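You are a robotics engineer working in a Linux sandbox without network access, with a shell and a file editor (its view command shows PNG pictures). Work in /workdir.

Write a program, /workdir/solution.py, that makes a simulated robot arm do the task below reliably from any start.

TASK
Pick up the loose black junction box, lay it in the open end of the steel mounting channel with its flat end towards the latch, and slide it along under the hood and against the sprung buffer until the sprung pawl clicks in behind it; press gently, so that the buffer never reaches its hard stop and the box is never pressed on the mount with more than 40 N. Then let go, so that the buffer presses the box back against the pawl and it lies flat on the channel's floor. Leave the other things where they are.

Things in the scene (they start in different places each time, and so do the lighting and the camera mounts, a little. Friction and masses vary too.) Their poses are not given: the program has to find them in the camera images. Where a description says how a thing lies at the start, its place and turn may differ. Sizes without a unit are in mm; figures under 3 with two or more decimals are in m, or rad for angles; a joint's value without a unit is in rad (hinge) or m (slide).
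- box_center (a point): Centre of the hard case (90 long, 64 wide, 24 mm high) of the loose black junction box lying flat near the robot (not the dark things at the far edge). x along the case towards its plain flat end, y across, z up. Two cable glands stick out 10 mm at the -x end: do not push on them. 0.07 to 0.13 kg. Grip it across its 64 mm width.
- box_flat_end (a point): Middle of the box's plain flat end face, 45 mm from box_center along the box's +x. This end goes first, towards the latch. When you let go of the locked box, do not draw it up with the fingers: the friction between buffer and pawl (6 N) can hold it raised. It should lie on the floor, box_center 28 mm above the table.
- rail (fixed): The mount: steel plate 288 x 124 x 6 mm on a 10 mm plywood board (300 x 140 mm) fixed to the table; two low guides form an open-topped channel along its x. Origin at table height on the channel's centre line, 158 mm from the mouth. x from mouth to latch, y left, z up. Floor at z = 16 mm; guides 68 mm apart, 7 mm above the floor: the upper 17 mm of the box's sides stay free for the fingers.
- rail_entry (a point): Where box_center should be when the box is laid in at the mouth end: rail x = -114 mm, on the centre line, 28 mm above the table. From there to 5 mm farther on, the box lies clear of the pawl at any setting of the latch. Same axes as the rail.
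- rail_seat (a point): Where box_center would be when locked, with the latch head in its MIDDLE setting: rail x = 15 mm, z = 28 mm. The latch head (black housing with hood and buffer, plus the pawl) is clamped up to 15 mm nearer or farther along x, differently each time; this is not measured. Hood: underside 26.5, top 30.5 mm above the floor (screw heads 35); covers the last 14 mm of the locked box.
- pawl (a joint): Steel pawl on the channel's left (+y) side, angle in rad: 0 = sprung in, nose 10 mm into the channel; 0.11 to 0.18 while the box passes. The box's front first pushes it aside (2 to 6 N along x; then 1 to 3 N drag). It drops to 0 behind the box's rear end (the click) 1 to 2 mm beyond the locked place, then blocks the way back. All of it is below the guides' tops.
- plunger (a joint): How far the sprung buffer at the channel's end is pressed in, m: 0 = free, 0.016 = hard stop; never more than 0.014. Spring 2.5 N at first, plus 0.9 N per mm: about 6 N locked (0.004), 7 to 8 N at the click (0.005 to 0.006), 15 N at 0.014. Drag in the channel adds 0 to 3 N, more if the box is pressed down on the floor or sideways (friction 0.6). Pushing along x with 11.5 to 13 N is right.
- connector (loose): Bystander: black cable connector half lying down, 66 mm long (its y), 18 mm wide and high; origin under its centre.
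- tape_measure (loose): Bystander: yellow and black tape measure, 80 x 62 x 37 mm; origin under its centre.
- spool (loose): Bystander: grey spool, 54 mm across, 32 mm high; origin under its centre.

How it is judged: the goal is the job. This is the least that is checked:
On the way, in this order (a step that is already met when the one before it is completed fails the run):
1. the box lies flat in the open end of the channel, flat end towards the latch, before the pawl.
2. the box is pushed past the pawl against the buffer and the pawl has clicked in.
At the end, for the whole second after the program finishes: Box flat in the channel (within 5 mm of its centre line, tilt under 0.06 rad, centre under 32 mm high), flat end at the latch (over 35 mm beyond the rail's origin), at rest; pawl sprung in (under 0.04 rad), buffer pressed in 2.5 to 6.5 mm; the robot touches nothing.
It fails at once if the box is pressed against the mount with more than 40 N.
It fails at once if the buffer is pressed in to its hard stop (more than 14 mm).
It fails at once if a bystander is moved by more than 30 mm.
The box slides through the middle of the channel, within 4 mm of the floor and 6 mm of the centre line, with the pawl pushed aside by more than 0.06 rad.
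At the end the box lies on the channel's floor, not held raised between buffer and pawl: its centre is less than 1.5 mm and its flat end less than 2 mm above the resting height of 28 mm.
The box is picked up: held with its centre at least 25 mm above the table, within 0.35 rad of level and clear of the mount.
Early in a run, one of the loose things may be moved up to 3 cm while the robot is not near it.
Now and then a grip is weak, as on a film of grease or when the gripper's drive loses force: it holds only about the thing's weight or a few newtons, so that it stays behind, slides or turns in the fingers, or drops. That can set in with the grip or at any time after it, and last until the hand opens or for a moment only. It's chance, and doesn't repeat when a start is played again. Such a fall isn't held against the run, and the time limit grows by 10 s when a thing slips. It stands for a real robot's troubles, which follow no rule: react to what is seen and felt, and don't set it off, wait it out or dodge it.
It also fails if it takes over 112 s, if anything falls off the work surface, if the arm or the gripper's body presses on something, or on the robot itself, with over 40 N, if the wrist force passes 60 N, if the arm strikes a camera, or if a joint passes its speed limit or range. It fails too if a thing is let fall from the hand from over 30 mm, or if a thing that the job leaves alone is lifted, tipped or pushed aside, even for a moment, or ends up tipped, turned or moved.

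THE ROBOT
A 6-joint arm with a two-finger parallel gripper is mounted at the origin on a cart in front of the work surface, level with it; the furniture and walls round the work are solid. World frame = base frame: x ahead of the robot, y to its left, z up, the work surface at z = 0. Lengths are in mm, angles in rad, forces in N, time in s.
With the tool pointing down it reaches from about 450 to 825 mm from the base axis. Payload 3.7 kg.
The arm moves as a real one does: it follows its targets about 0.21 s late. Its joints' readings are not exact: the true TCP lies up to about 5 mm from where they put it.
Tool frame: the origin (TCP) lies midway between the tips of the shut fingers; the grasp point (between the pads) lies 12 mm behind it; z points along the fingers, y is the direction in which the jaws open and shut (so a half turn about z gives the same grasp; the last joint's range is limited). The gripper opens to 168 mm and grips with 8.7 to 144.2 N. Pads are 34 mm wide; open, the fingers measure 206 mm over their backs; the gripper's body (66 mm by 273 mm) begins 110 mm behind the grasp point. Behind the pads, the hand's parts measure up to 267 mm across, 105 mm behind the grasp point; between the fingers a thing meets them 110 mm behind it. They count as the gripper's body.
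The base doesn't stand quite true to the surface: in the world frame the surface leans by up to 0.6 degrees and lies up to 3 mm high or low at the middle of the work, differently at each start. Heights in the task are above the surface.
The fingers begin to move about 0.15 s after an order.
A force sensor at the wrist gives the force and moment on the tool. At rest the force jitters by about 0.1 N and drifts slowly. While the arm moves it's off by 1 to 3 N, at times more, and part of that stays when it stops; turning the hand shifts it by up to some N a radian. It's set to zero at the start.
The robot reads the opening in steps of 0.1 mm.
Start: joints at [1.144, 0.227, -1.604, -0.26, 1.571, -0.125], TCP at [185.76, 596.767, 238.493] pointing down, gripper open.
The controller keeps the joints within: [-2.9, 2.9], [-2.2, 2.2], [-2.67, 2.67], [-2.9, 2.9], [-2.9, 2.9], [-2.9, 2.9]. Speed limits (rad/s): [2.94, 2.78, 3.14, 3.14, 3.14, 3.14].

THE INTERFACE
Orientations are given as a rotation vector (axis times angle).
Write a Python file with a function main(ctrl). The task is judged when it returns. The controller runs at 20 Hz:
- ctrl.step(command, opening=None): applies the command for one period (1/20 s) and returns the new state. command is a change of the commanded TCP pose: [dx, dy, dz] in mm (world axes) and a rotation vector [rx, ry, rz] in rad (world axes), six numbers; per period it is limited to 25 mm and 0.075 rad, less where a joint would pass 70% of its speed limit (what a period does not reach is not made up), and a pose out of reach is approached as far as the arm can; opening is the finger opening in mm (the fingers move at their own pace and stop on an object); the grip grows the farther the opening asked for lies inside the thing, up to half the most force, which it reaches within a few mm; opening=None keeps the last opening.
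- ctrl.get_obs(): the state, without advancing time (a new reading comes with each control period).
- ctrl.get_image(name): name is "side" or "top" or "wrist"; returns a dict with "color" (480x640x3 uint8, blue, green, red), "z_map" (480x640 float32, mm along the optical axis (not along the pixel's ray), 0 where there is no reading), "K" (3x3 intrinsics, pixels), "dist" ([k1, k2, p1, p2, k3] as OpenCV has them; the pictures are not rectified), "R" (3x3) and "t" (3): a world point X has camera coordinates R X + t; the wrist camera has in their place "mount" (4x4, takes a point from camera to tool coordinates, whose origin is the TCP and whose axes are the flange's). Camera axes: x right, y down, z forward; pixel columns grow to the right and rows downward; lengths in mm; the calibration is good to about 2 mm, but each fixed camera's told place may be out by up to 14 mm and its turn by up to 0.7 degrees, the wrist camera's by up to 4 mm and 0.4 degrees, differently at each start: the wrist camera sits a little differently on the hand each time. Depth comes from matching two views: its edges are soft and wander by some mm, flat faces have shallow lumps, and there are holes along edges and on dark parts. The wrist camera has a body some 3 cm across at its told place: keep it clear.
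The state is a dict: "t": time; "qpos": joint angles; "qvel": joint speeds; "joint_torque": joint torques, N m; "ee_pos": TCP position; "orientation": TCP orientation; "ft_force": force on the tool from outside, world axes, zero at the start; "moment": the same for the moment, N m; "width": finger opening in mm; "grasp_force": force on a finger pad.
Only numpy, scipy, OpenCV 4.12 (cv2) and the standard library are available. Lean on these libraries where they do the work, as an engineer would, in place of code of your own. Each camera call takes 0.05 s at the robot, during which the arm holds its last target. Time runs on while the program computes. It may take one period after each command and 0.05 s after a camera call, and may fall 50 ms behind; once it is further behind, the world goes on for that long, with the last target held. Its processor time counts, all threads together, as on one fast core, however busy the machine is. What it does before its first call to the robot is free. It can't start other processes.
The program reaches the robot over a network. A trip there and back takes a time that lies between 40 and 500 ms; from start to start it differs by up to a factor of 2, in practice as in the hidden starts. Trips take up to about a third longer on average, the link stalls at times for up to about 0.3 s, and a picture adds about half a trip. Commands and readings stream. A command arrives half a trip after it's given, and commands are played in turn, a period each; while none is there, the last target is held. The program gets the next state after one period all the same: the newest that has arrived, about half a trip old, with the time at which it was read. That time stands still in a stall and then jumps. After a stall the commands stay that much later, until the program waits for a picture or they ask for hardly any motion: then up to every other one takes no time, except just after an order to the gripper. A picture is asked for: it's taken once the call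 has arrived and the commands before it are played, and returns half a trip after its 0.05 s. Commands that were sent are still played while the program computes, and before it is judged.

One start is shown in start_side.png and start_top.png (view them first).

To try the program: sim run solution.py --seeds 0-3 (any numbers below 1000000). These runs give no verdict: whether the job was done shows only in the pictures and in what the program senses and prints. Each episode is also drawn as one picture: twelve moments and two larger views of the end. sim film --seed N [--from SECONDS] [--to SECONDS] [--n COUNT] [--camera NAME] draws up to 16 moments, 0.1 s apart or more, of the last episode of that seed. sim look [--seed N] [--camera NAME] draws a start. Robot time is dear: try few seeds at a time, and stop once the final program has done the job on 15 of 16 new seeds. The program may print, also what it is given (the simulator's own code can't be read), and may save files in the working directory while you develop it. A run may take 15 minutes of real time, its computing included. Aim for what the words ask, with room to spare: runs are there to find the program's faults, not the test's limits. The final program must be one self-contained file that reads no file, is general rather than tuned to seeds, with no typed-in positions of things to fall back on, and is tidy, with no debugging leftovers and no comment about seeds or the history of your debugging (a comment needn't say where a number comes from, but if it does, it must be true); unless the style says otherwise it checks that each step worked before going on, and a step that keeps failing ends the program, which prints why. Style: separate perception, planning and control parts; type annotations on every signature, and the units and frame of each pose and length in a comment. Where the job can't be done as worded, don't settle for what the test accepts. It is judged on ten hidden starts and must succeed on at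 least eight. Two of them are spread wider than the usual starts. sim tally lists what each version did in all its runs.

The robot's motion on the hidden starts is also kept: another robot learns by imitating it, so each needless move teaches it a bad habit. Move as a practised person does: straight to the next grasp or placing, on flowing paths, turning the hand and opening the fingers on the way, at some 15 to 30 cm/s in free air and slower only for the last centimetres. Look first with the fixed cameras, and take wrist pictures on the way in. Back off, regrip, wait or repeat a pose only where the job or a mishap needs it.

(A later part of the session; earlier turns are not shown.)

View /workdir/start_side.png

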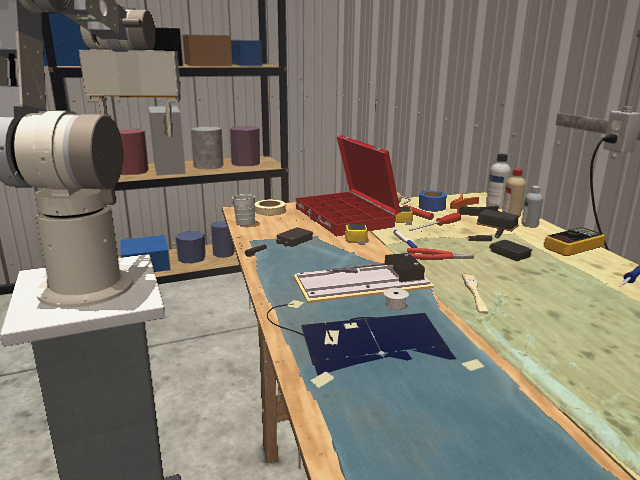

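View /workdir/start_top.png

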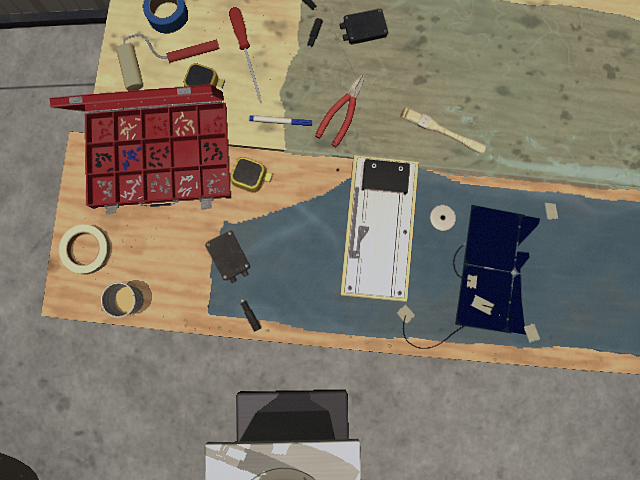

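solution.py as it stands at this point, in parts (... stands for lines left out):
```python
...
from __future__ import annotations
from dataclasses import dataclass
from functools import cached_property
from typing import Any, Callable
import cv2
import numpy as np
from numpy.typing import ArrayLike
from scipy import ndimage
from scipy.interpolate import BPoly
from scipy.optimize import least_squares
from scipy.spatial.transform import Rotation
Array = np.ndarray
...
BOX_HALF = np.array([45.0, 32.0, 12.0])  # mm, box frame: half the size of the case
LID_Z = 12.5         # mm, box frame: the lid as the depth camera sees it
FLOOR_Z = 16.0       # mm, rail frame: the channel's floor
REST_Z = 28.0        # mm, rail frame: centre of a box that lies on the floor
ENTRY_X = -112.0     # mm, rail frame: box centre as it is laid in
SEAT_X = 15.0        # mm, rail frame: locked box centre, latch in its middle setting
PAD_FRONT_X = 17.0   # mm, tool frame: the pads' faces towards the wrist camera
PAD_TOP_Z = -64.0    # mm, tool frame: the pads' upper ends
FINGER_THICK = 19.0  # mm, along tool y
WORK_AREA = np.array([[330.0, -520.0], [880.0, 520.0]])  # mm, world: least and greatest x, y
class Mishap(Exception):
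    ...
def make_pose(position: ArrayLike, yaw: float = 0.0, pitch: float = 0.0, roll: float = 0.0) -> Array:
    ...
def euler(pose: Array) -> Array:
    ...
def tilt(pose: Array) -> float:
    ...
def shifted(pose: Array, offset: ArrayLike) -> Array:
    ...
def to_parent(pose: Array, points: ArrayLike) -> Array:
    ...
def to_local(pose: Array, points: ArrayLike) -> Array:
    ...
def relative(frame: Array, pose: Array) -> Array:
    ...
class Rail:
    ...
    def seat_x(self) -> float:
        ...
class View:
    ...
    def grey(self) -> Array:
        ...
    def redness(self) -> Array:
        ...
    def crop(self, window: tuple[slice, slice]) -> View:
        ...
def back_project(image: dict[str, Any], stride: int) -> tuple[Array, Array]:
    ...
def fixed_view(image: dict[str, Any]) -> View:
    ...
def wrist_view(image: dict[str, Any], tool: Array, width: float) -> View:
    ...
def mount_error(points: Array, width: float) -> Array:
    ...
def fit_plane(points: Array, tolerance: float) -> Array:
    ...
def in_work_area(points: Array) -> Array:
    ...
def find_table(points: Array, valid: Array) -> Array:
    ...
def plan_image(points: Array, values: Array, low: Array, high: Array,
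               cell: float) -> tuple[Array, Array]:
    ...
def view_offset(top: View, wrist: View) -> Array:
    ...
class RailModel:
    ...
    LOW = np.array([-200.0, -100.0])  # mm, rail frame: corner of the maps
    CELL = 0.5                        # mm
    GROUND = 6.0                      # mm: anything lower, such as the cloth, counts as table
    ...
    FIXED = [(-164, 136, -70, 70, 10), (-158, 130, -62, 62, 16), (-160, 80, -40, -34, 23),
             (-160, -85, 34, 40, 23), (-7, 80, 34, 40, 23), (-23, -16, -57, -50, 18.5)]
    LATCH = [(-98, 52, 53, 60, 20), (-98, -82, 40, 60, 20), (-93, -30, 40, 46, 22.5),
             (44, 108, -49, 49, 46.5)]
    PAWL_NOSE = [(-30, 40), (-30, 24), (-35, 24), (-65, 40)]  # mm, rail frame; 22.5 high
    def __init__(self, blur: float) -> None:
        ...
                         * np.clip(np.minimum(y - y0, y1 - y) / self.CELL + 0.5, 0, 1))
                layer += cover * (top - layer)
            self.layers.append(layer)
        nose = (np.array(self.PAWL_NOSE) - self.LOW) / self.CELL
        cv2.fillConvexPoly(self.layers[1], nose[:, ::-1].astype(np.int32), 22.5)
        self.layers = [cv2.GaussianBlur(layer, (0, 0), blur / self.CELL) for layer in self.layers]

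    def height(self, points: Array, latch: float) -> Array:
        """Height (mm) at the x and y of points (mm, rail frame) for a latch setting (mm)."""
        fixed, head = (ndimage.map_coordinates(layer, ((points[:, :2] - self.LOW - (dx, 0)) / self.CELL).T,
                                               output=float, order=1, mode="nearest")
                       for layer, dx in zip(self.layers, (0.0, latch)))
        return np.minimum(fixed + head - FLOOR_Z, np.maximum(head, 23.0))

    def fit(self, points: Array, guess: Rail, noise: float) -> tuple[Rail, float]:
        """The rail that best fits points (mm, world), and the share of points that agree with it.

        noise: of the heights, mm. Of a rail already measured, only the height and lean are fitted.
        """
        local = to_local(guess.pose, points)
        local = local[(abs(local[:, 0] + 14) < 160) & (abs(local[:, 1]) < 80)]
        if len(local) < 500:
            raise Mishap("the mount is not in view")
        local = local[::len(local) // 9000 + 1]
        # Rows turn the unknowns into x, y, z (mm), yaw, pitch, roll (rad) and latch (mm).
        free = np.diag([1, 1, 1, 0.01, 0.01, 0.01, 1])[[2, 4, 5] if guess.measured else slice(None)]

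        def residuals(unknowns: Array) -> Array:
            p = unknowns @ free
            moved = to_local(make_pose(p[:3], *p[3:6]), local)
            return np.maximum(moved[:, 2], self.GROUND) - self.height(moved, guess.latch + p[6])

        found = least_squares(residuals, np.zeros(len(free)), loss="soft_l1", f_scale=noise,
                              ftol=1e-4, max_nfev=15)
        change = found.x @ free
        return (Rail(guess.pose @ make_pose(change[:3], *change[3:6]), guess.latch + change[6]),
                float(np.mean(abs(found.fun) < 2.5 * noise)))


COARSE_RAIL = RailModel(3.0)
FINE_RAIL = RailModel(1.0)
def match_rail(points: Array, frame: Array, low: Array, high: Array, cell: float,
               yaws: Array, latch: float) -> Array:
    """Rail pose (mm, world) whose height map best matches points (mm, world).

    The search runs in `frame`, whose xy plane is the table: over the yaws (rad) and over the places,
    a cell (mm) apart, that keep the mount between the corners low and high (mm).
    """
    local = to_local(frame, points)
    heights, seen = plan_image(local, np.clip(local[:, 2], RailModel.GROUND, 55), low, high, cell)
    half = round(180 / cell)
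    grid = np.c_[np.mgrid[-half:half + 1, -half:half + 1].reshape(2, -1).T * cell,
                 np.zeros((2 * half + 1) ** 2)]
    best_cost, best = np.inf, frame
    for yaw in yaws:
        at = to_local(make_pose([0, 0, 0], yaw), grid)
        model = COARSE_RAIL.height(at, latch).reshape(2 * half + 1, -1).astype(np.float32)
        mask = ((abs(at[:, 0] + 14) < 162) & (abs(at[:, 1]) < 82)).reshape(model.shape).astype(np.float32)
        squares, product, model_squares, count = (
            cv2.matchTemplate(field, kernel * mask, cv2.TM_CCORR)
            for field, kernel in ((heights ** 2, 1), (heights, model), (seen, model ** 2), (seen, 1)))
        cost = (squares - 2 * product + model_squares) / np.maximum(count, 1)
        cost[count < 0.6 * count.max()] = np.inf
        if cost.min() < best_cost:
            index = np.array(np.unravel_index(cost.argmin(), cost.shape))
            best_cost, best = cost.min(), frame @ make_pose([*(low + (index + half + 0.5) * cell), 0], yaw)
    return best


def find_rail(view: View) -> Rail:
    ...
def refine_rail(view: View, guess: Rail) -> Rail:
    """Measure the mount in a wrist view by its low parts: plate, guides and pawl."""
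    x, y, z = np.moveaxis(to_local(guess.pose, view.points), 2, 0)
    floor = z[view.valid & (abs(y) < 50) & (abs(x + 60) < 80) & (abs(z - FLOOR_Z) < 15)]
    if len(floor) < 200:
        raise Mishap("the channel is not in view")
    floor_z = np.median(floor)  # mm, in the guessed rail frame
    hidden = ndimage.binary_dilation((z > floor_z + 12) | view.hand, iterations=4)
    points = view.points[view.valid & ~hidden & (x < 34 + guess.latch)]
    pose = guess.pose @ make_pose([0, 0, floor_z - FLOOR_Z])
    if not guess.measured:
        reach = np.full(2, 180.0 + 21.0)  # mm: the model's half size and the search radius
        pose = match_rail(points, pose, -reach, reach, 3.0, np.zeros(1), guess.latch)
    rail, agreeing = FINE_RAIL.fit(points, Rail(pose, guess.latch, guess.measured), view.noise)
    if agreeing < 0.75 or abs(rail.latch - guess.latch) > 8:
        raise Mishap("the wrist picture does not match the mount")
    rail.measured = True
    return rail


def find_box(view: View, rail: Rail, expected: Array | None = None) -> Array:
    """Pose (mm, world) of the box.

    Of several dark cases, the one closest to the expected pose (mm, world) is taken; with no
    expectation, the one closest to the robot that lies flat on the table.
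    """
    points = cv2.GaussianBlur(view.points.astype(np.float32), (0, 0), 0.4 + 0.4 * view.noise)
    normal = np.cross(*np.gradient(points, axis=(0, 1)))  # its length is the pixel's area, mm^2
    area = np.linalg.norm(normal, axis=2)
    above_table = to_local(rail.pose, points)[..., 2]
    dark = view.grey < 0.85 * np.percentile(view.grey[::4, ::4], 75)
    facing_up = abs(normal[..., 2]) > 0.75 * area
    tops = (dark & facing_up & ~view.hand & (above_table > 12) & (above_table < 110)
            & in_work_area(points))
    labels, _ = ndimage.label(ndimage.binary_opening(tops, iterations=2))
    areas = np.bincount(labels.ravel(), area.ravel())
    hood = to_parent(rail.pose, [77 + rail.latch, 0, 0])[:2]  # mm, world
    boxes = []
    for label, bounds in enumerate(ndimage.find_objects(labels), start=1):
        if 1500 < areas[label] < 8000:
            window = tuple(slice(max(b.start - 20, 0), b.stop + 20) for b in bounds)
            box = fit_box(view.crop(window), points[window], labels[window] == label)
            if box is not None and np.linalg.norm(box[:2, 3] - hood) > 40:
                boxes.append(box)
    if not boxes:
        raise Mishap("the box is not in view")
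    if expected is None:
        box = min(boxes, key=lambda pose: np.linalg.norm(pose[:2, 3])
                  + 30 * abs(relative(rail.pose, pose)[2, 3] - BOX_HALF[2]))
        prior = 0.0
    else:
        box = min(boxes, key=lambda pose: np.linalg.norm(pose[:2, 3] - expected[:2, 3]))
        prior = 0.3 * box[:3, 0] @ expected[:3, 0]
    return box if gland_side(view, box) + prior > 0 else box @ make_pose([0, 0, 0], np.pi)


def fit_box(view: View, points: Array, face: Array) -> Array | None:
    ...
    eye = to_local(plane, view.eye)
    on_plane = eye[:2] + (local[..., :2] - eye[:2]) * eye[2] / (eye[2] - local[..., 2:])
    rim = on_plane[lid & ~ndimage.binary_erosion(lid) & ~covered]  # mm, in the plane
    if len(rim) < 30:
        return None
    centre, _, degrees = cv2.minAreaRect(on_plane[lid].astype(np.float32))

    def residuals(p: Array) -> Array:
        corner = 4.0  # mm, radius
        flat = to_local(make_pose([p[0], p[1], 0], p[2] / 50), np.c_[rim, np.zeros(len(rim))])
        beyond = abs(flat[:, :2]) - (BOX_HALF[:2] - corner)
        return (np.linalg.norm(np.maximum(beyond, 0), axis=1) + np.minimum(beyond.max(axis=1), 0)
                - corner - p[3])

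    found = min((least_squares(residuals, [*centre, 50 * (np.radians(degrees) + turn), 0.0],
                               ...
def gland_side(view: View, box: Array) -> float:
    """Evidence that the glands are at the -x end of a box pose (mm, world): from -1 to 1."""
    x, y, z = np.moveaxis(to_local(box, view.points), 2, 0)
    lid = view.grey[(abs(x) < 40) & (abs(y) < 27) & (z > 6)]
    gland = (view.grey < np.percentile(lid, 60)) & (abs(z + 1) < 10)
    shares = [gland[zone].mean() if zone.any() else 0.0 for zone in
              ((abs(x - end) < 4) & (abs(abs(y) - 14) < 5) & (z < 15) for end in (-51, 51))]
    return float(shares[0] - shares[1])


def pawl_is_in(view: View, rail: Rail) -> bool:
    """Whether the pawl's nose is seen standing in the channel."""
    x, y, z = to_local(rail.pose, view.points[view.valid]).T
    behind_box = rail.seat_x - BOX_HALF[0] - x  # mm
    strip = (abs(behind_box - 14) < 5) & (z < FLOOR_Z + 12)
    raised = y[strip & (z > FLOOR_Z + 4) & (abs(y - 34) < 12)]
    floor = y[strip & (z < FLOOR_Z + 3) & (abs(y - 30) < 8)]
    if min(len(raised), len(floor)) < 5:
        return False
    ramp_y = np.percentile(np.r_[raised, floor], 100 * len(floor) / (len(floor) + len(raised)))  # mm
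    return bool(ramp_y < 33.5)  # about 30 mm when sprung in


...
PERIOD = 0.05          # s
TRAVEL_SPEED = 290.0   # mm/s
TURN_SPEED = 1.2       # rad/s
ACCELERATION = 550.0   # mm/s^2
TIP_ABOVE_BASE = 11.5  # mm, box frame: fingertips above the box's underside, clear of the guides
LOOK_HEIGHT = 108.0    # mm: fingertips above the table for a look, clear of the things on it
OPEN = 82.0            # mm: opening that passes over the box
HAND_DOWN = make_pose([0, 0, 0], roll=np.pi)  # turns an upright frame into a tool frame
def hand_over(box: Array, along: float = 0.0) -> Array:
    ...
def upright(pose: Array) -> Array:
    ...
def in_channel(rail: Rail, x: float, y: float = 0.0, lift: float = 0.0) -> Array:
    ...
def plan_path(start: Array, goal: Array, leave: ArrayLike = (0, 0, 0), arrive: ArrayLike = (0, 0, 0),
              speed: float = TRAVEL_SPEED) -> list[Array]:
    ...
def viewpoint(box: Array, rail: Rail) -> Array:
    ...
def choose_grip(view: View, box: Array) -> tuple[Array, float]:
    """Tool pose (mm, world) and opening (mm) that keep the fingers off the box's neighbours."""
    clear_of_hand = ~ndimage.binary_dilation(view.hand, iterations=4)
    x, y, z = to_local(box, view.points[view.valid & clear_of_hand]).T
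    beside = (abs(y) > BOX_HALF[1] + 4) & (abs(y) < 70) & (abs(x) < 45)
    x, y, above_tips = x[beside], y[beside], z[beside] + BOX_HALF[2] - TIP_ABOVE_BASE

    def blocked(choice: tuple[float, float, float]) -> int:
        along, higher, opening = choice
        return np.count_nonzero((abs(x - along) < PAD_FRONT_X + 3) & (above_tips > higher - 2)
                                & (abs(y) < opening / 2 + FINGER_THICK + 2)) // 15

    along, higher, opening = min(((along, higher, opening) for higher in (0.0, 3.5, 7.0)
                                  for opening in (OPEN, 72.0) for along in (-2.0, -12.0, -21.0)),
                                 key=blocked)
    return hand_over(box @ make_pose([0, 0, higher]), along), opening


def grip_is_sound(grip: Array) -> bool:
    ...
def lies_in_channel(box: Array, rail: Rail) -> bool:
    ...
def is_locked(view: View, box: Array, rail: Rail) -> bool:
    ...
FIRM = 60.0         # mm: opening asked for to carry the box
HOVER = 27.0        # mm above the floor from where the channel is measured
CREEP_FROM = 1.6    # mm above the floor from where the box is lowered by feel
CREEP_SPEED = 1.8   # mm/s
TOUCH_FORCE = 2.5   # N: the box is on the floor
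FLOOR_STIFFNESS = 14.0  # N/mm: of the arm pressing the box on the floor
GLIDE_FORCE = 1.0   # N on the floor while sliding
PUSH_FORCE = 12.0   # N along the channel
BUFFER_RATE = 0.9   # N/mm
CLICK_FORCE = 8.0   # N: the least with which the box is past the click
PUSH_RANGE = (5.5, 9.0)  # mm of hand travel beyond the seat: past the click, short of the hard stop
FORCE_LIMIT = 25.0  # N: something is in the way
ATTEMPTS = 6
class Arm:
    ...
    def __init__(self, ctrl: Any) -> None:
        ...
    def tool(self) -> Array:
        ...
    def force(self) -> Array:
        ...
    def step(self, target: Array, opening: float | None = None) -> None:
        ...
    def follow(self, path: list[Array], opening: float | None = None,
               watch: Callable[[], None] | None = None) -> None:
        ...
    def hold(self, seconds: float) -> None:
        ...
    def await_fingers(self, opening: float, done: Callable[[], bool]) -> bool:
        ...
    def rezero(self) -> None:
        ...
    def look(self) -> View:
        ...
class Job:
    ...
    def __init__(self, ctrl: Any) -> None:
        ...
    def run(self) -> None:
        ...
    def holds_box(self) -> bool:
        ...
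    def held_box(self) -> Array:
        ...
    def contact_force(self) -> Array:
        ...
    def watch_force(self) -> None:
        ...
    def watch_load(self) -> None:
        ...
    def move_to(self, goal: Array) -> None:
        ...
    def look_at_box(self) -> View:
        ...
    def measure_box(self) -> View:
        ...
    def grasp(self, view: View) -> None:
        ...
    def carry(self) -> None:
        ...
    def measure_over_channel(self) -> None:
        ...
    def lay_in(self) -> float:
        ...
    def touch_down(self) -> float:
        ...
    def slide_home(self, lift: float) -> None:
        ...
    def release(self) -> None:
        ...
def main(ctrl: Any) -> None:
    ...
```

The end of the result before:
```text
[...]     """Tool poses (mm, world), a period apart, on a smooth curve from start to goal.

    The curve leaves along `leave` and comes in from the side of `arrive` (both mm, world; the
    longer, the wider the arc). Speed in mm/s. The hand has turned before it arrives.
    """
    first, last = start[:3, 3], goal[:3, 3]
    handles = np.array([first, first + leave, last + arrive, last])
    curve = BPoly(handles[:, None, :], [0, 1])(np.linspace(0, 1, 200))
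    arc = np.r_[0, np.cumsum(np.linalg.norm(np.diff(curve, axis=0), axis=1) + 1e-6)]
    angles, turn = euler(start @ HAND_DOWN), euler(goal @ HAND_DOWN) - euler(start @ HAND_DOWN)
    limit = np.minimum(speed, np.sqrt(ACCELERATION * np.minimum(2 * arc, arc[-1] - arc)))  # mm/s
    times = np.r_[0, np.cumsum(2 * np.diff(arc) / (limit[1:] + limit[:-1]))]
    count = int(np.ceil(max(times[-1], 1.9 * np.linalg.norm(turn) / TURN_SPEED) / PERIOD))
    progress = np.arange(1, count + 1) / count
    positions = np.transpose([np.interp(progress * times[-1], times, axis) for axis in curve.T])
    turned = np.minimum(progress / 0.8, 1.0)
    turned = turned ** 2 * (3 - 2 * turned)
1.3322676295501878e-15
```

```bash
cd /workdir; python3 - <<'E'
s=open('solution.py').read()
def rep(a,b):
    global s
    assert s.count(a)==1,(a,s.count(a)); s=s.replace(a,b)
rep("(abs(local[:, 0] + 14) < 160) & (abs(local[:, 1]) < 80)]","self.around_board(local)]")
rep("((abs(at[:, 0] + 14) < 162) & (abs(at[:, 1]) < 82)).reshape","RailModel.around_board(at).reshape")
rep('''    def height(self''','''    @staticmethod
    def around_board(points: Array) -> Array:
        """Which points (mm, rail frame) lie over the mount's board or up to 10 mm beside it."""
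        return (abs(points[:, 0] + 14) < 160) & (abs(points[:, 1]) < 80)

    def height(self''')
rep("    half = round(180 / cell)\n","    half = round(180 / cell)  # cells from the rail's origin to the edge of its map\n")
rep("    floor_z = np.median(floor)  # mm, in the guessed rail frame\n","    floor_z = np.median(floor)  # mm, in the guessed rail frame\n    # The steep, soft edges of the box, the hand and the hood would bias the fit.\n")
rep("if 1500 < areas[label] < 8000:","if 1500 < areas[label] < 8000:  # mm^2: a whole or partly hidden lid")
rep("[:2]  # mm, world\n    boxes","[:2]  # mm, world; it resembles the lid\n    boxes")
rep('''    def residuals(p: Array) -> Array:
        corner''','''    def residuals(p: Array) -> Array:
        """Distances (mm) of the rim from an outline at x, y (mm), 50 * yaw (rad), grown by p[3] (mm)."""
        corner''')
rep("x, y, z = np.moveaxis(to_local(box, view.points), 2, 0)\n","x, y, z = np.moveaxis(to_local(box, view.points), 2, 0)  # mm, box frame\n")
rep("view.points[view.valid]).T\n","view.points[view.valid]).T  # mm, rail frame\n")
rep("view.points[view.valid & clear_of_hand]).T\n","view.points[view.valid & clear_of_hand]).T  # mm, box frame\n")
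rep("        along, higher, opening = choice\n","        \"\"\"How much stands under the fingers for a shift along and up the box and an opening (mm).\"\"\"\n        along, higher, opening = choice\n")
rep("x, y, z = np.moveaxis(to_local(guess.pose, view.points), 2, 0)\n","x, y, z = np.moveaxis(to_local(guess.pose, view.points), 2, 0)  # mm, in the guessed rail frame\n")
rep("floor_z = np.median(floor)  # mm, in the guessed rail frame","floor_z = np.median(floor)")
open('solution.py','w').write(s)
E
sim run solution.py --seeds 100-104
```

```text
seed 100: ran (18.2 s, 0.51 s of it while the program computed)
  peaks (forces smoothed over 0.04 s; joint_speed as a share of its limit): {'wrist_N': 13.25, 'joint_speed': 0.21}
  printed:
    Pushed home with 11.5 N.
    The box is locked, its centre 28.2 mm above the table.
seed 101: ran (18.25 s, 0.47 s of it while the program computed)
  peaks (forces smoothed over 0.04 s; joint_speed as a share of its limit): {'wrist_N': 13.83, 'joint_speed': 0.21}
  printed:
    Pushed home with 11.9 N.
    The box is locked, its centre 28.2 mm above the table.
seed 102: ran (17.17 s, 0.52 s of it while the program computed)
  peaks (forces smoothed over 0.04 s; joint_speed as a share of its limit): {'wrist_N': 13.76, 'joint_speed': 0.21}
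  printed:
    Pushed home with 11.7 N.
    The box is locked, its centre 28.1 mm above the table.
seed 103: ran (24.04 s, 0.49 s of it while the program computed)
  peaks (forces smoothed over 0.04 s; joint_speed as a share of its limit): {'wrist_N': 15.0, 'joint_speed': 0.2}
  printed:
    Attempt 1: the box slipped out of the fingers.
    Pushed home with 11.6 N.
    The box is locked, its centre 28.4 mm above the table.
seed 104: ran (17.86 s, 0.44 s of it while the program computed)
  peaks (forces smoothed over 0.04 s; joint_speed as a share of its limit): {'wrist_N': 13.78, 'joint_speed': 0.2}
  printed:
    Pushed home with 11.6 N.
    The box is locked, its centre 28.2 mm above the table.
seed 100 drawn, picture: /workdir/pics/film_25_100.png
seed 101 drawn, picture: /workdir/pics/film_25_101.png
seed 102 drawn, picture: /workdir/pics/film_25_102.png
seed 103 drawn, picture: /workdir/pics/film_25_103.png
seed 104 drawn, picture: /workdir/pics/film_25_104.png
5 run
```

```bash
cd /workdir; sim run solution.py --seeds 105,107-110,112
```

View /workdir/pics/film_25_103.png

```text
seed 105: ran (18.14 s, 0.44 s of it while the program computed)
  peaks (forces smoothed over 0.04 s; joint_speed as a share of its limit): {'wrist_N': 14.35, 'joint_speed': 0.21}
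  printed:
    Pushed home with 11.6 N.
    The box is locked, its centre 28.2 mm above the table.
seed 107: ran (17.99 s, 0.43 s of it while the program computed)
  peaks (forces smoothed over 0.04 s; joint_speed as a share of its limit): {'wrist_N': 13.05, 'joint_speed': 0.2}
  printed:
    Pushed home with 11.6 N.
    The box is locked, its centre 28.4 mm above the table.
seed 108: ran (17.37 s, 0.48 s of it while the program computed)
  peaks (forces smoothed over 0.04 s; joint_speed as a share of its limit): {'wrist_N': 13.67, 'joint_speed': 0.23}
  printed:
    Pushed home with 11.8 N.
    The box is locked, its centre 28.1 mm above the table.
seed 109: ran (17.58 s, 0.53 s of it while the program computed)
  peaks (forces smoothed over 0.04 s; joint_speed as a share of its limit): {'wrist_N': 13.26, 'joint_speed': 0.21}
  printed:
    Pushed home with 11.6 N.
    The box is locked, its centre 28.3 mm above the table.
seed 110: ran (17.97 s, 0.43 s of it while the program computed)
  peaks (forces smoothed over 0.04 s; joint_speed as a share of its limit): {'wrist_N': 13.09, 'joint_speed': 0.18}
  printed:
    Pushed home with 11.7 N.
    The box is locked, its centre 28.3 mm above the table.
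seed 112: ran (16.84 s, 0.41 s of it while the program computed)
  peaks (forces smoothed over 0.04 s; joint_speed as a share of its limit): {'wrist_N': 14.53, 'joint_speed': 0.2}
  printed:
    Pushed home with 11.5 N.
    The box is locked, its centre 28.2 mm above the table.
seed 105 drawn, picture: /workdir/pics/film_31_105.png
seed 107 drawn, picture: /workdir/pics/film_31_107.png
seed 108 drawn, picture: /workdir/pics/film_31_108.png
seed 109 drawn, picture: /workdir/pics/film_31_109.png
seed 110 drawn, picture: /workdir/pics/film_31_110.png
seed 112 drawn, picture: /workdir/pics/film_31_112.png
6 run
```

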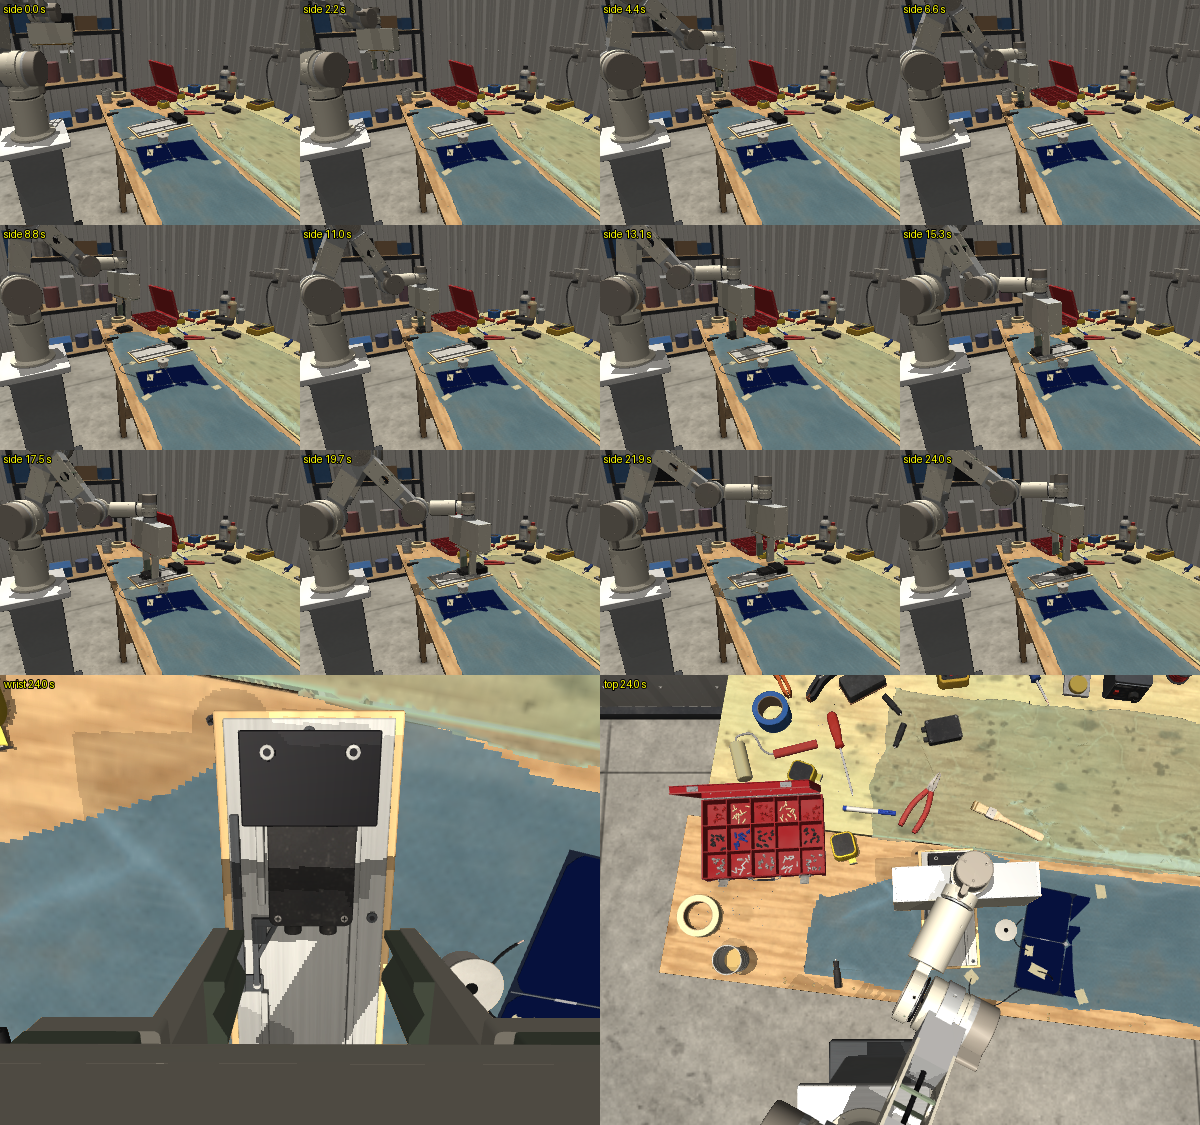

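```bash
cd /workdir; sim run solution.py --seeds 113-117; python3 -c "
import cv2,numpy as np,glob
fs=[sorted(glob.glob(f'pics/film_*_{s}.png'))[-1] for s in [100,101,102,103,104,105,107,108,109,110,112,113,114,115,116,117]]
t=[]
for f in fs:
    a=cv2.imread(f);t.append(np.hstack([a[770:1020,210:410],cv2.resize(a[770:1030,660:1060],(290,250))]))
cv2.imwrite('m.png',np.vstack([np.hstack(t[i:i+4]) for i in range(0,16,4)]))"; sim tally
```

View /workdir/m.png

```text
seed 113: ran (22.24 s, 0.5 s of it while the program computed)
  peaks (forces smoothed over 0.04 s; joint_speed as a share of its limit): {'wrist_N': 12.97, 'joint_speed': 0.3}
  printed:
    Attempt 1: the box slipped out of the fingers.
    Pushed home with 11.5 N.
    The box is locked, its centre 28.4 mm above the table.
seed 114: ran (17.84 s, 0.46 s of it while the program computed)
  peaks (forces smoothed over 0.04 s; joint_speed as a share of its limit): {'wrist_N': 12.37, 'joint_speed': 0.19}
  printed:
    Pushed home with 11.6 N.
    The box is locked, its centre 28.3 mm above the table.
seed 115: ran (18.6 s, 0.51 s of it while the program computed)
  peaks (forces smoothed over 0.04 s; joint_speed as a share of its limit): {'wrist_N': 15.42, 'joint_speed': 0.34}
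  printed:
    Pushed home with 10.8 N.
    The box is locked, its centre 28.4 mm above the table.
seed 116: ran (18.64 s, 0.51 s of it while the program computed)
  peaks (forces smoothed over 0.04 s; joint_speed as a share of its limit): {'wrist_N': 13.14, 'joint_speed': 0.2}
  printed:
    Pushed home with 10.7 N.
    The box is locked, its centre 28.2 mm above the table.
seed 117: ran (17.73 s, 0.43 s of it while the program computed)
  peaks (forces smoothed over 0.04 s; joint_speed as a share of its limit): {'wrist_N': 12.78, 'joint_speed': 0.37}
  printed:
    Pushed home with 11.6 N.
    The box is locked, its centre 28.3 mm above the table.
seed 113 drawn, picture: /workdir/pics/film_36_113.png
seed 114 drawn, picture: /workdir/pics/film_36_114.png
seed 115 drawn, picture: /workdir/pics/film_36_115.png
seed 116 drawn, picture: /workdir/pics/film_36_116.png
seed 117 drawn, picture: /workdir/pics/film_36_117.png
5 run
version 1, probe0.py: 1 runs, on seeds 1; peak wrist force 0 N, highest fall 0 mm, largest shift of a thing to be left alone 0 mm
version 2, probe1.py: 1 runs, on seeds 1; peak wrist force 2 N, highest fall 0 mm, largest shift of a thing to be left alone 0 mm
version 3, probe2.py: 1 runs, on seeds 1; peak wrist force 16 N, highest fall 0 mm, largest shift of a thing to be left alone 0 mm
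version 4, dev.py: 3 runs, on seeds 2-4; peak wrist force 21 N, highest fall 0 mm, largest shift of a thing to be left alone 0 mm
version 5, probe3.py: 1 runs, on seeds 3; peak wrist force 1 N, highest fall 0 mm, largest shift of a thing to be left alone 0 mm
version 6, dev.py: 4 runs, on seeds 3,5-7; peak wrist force 15 N, highest fall 0 mm, largest shift of a thing to be left alone 0 mm
version 7, dev.py: 1 runs, on seeds 6; peak wrist force 18 N, highest fall 0 mm, largest shift of a thing to be left alone 0 mm
version 8, dev.py: 3 runs, on seeds 8-10; peak wrist force 17 N, highest fall 0 mm, largest shift of a thing to be left alone 0 mm
version 9, dev.py: 3 runs, on seeds 10-11; peak wrist force 15 N, highest fall 24 mm, largest shift of a thing to be left alone 32 mm
version 10, dev.py: 2 runs, on seeds 106,111; peak wrist force 38 N, highest fall 0 mm, largest shift of a thing to be left alone 0 mm
version 11, solution.py as it stands: 16 runs, on seeds 100-105,107-110,112-117; peak wrist force 15 N, highest fall 0 mm, largest shift of a thing to be left alone 0 mm
```

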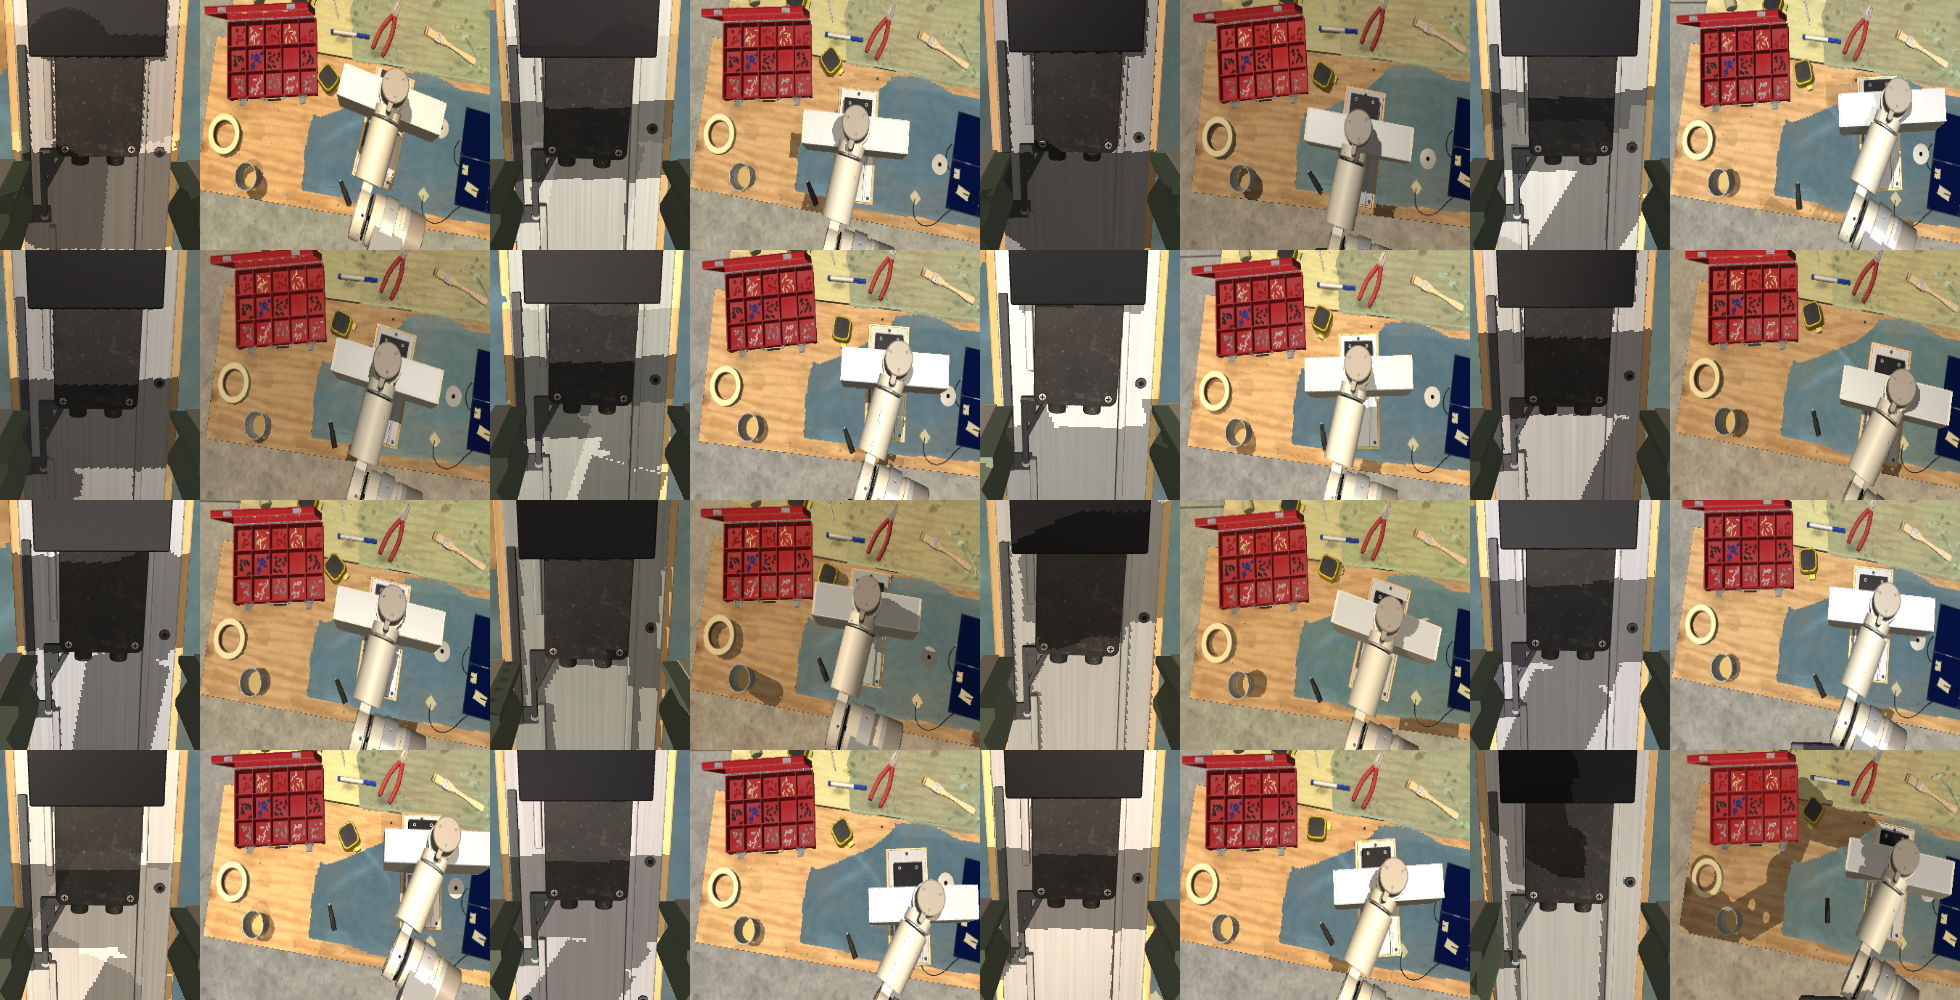

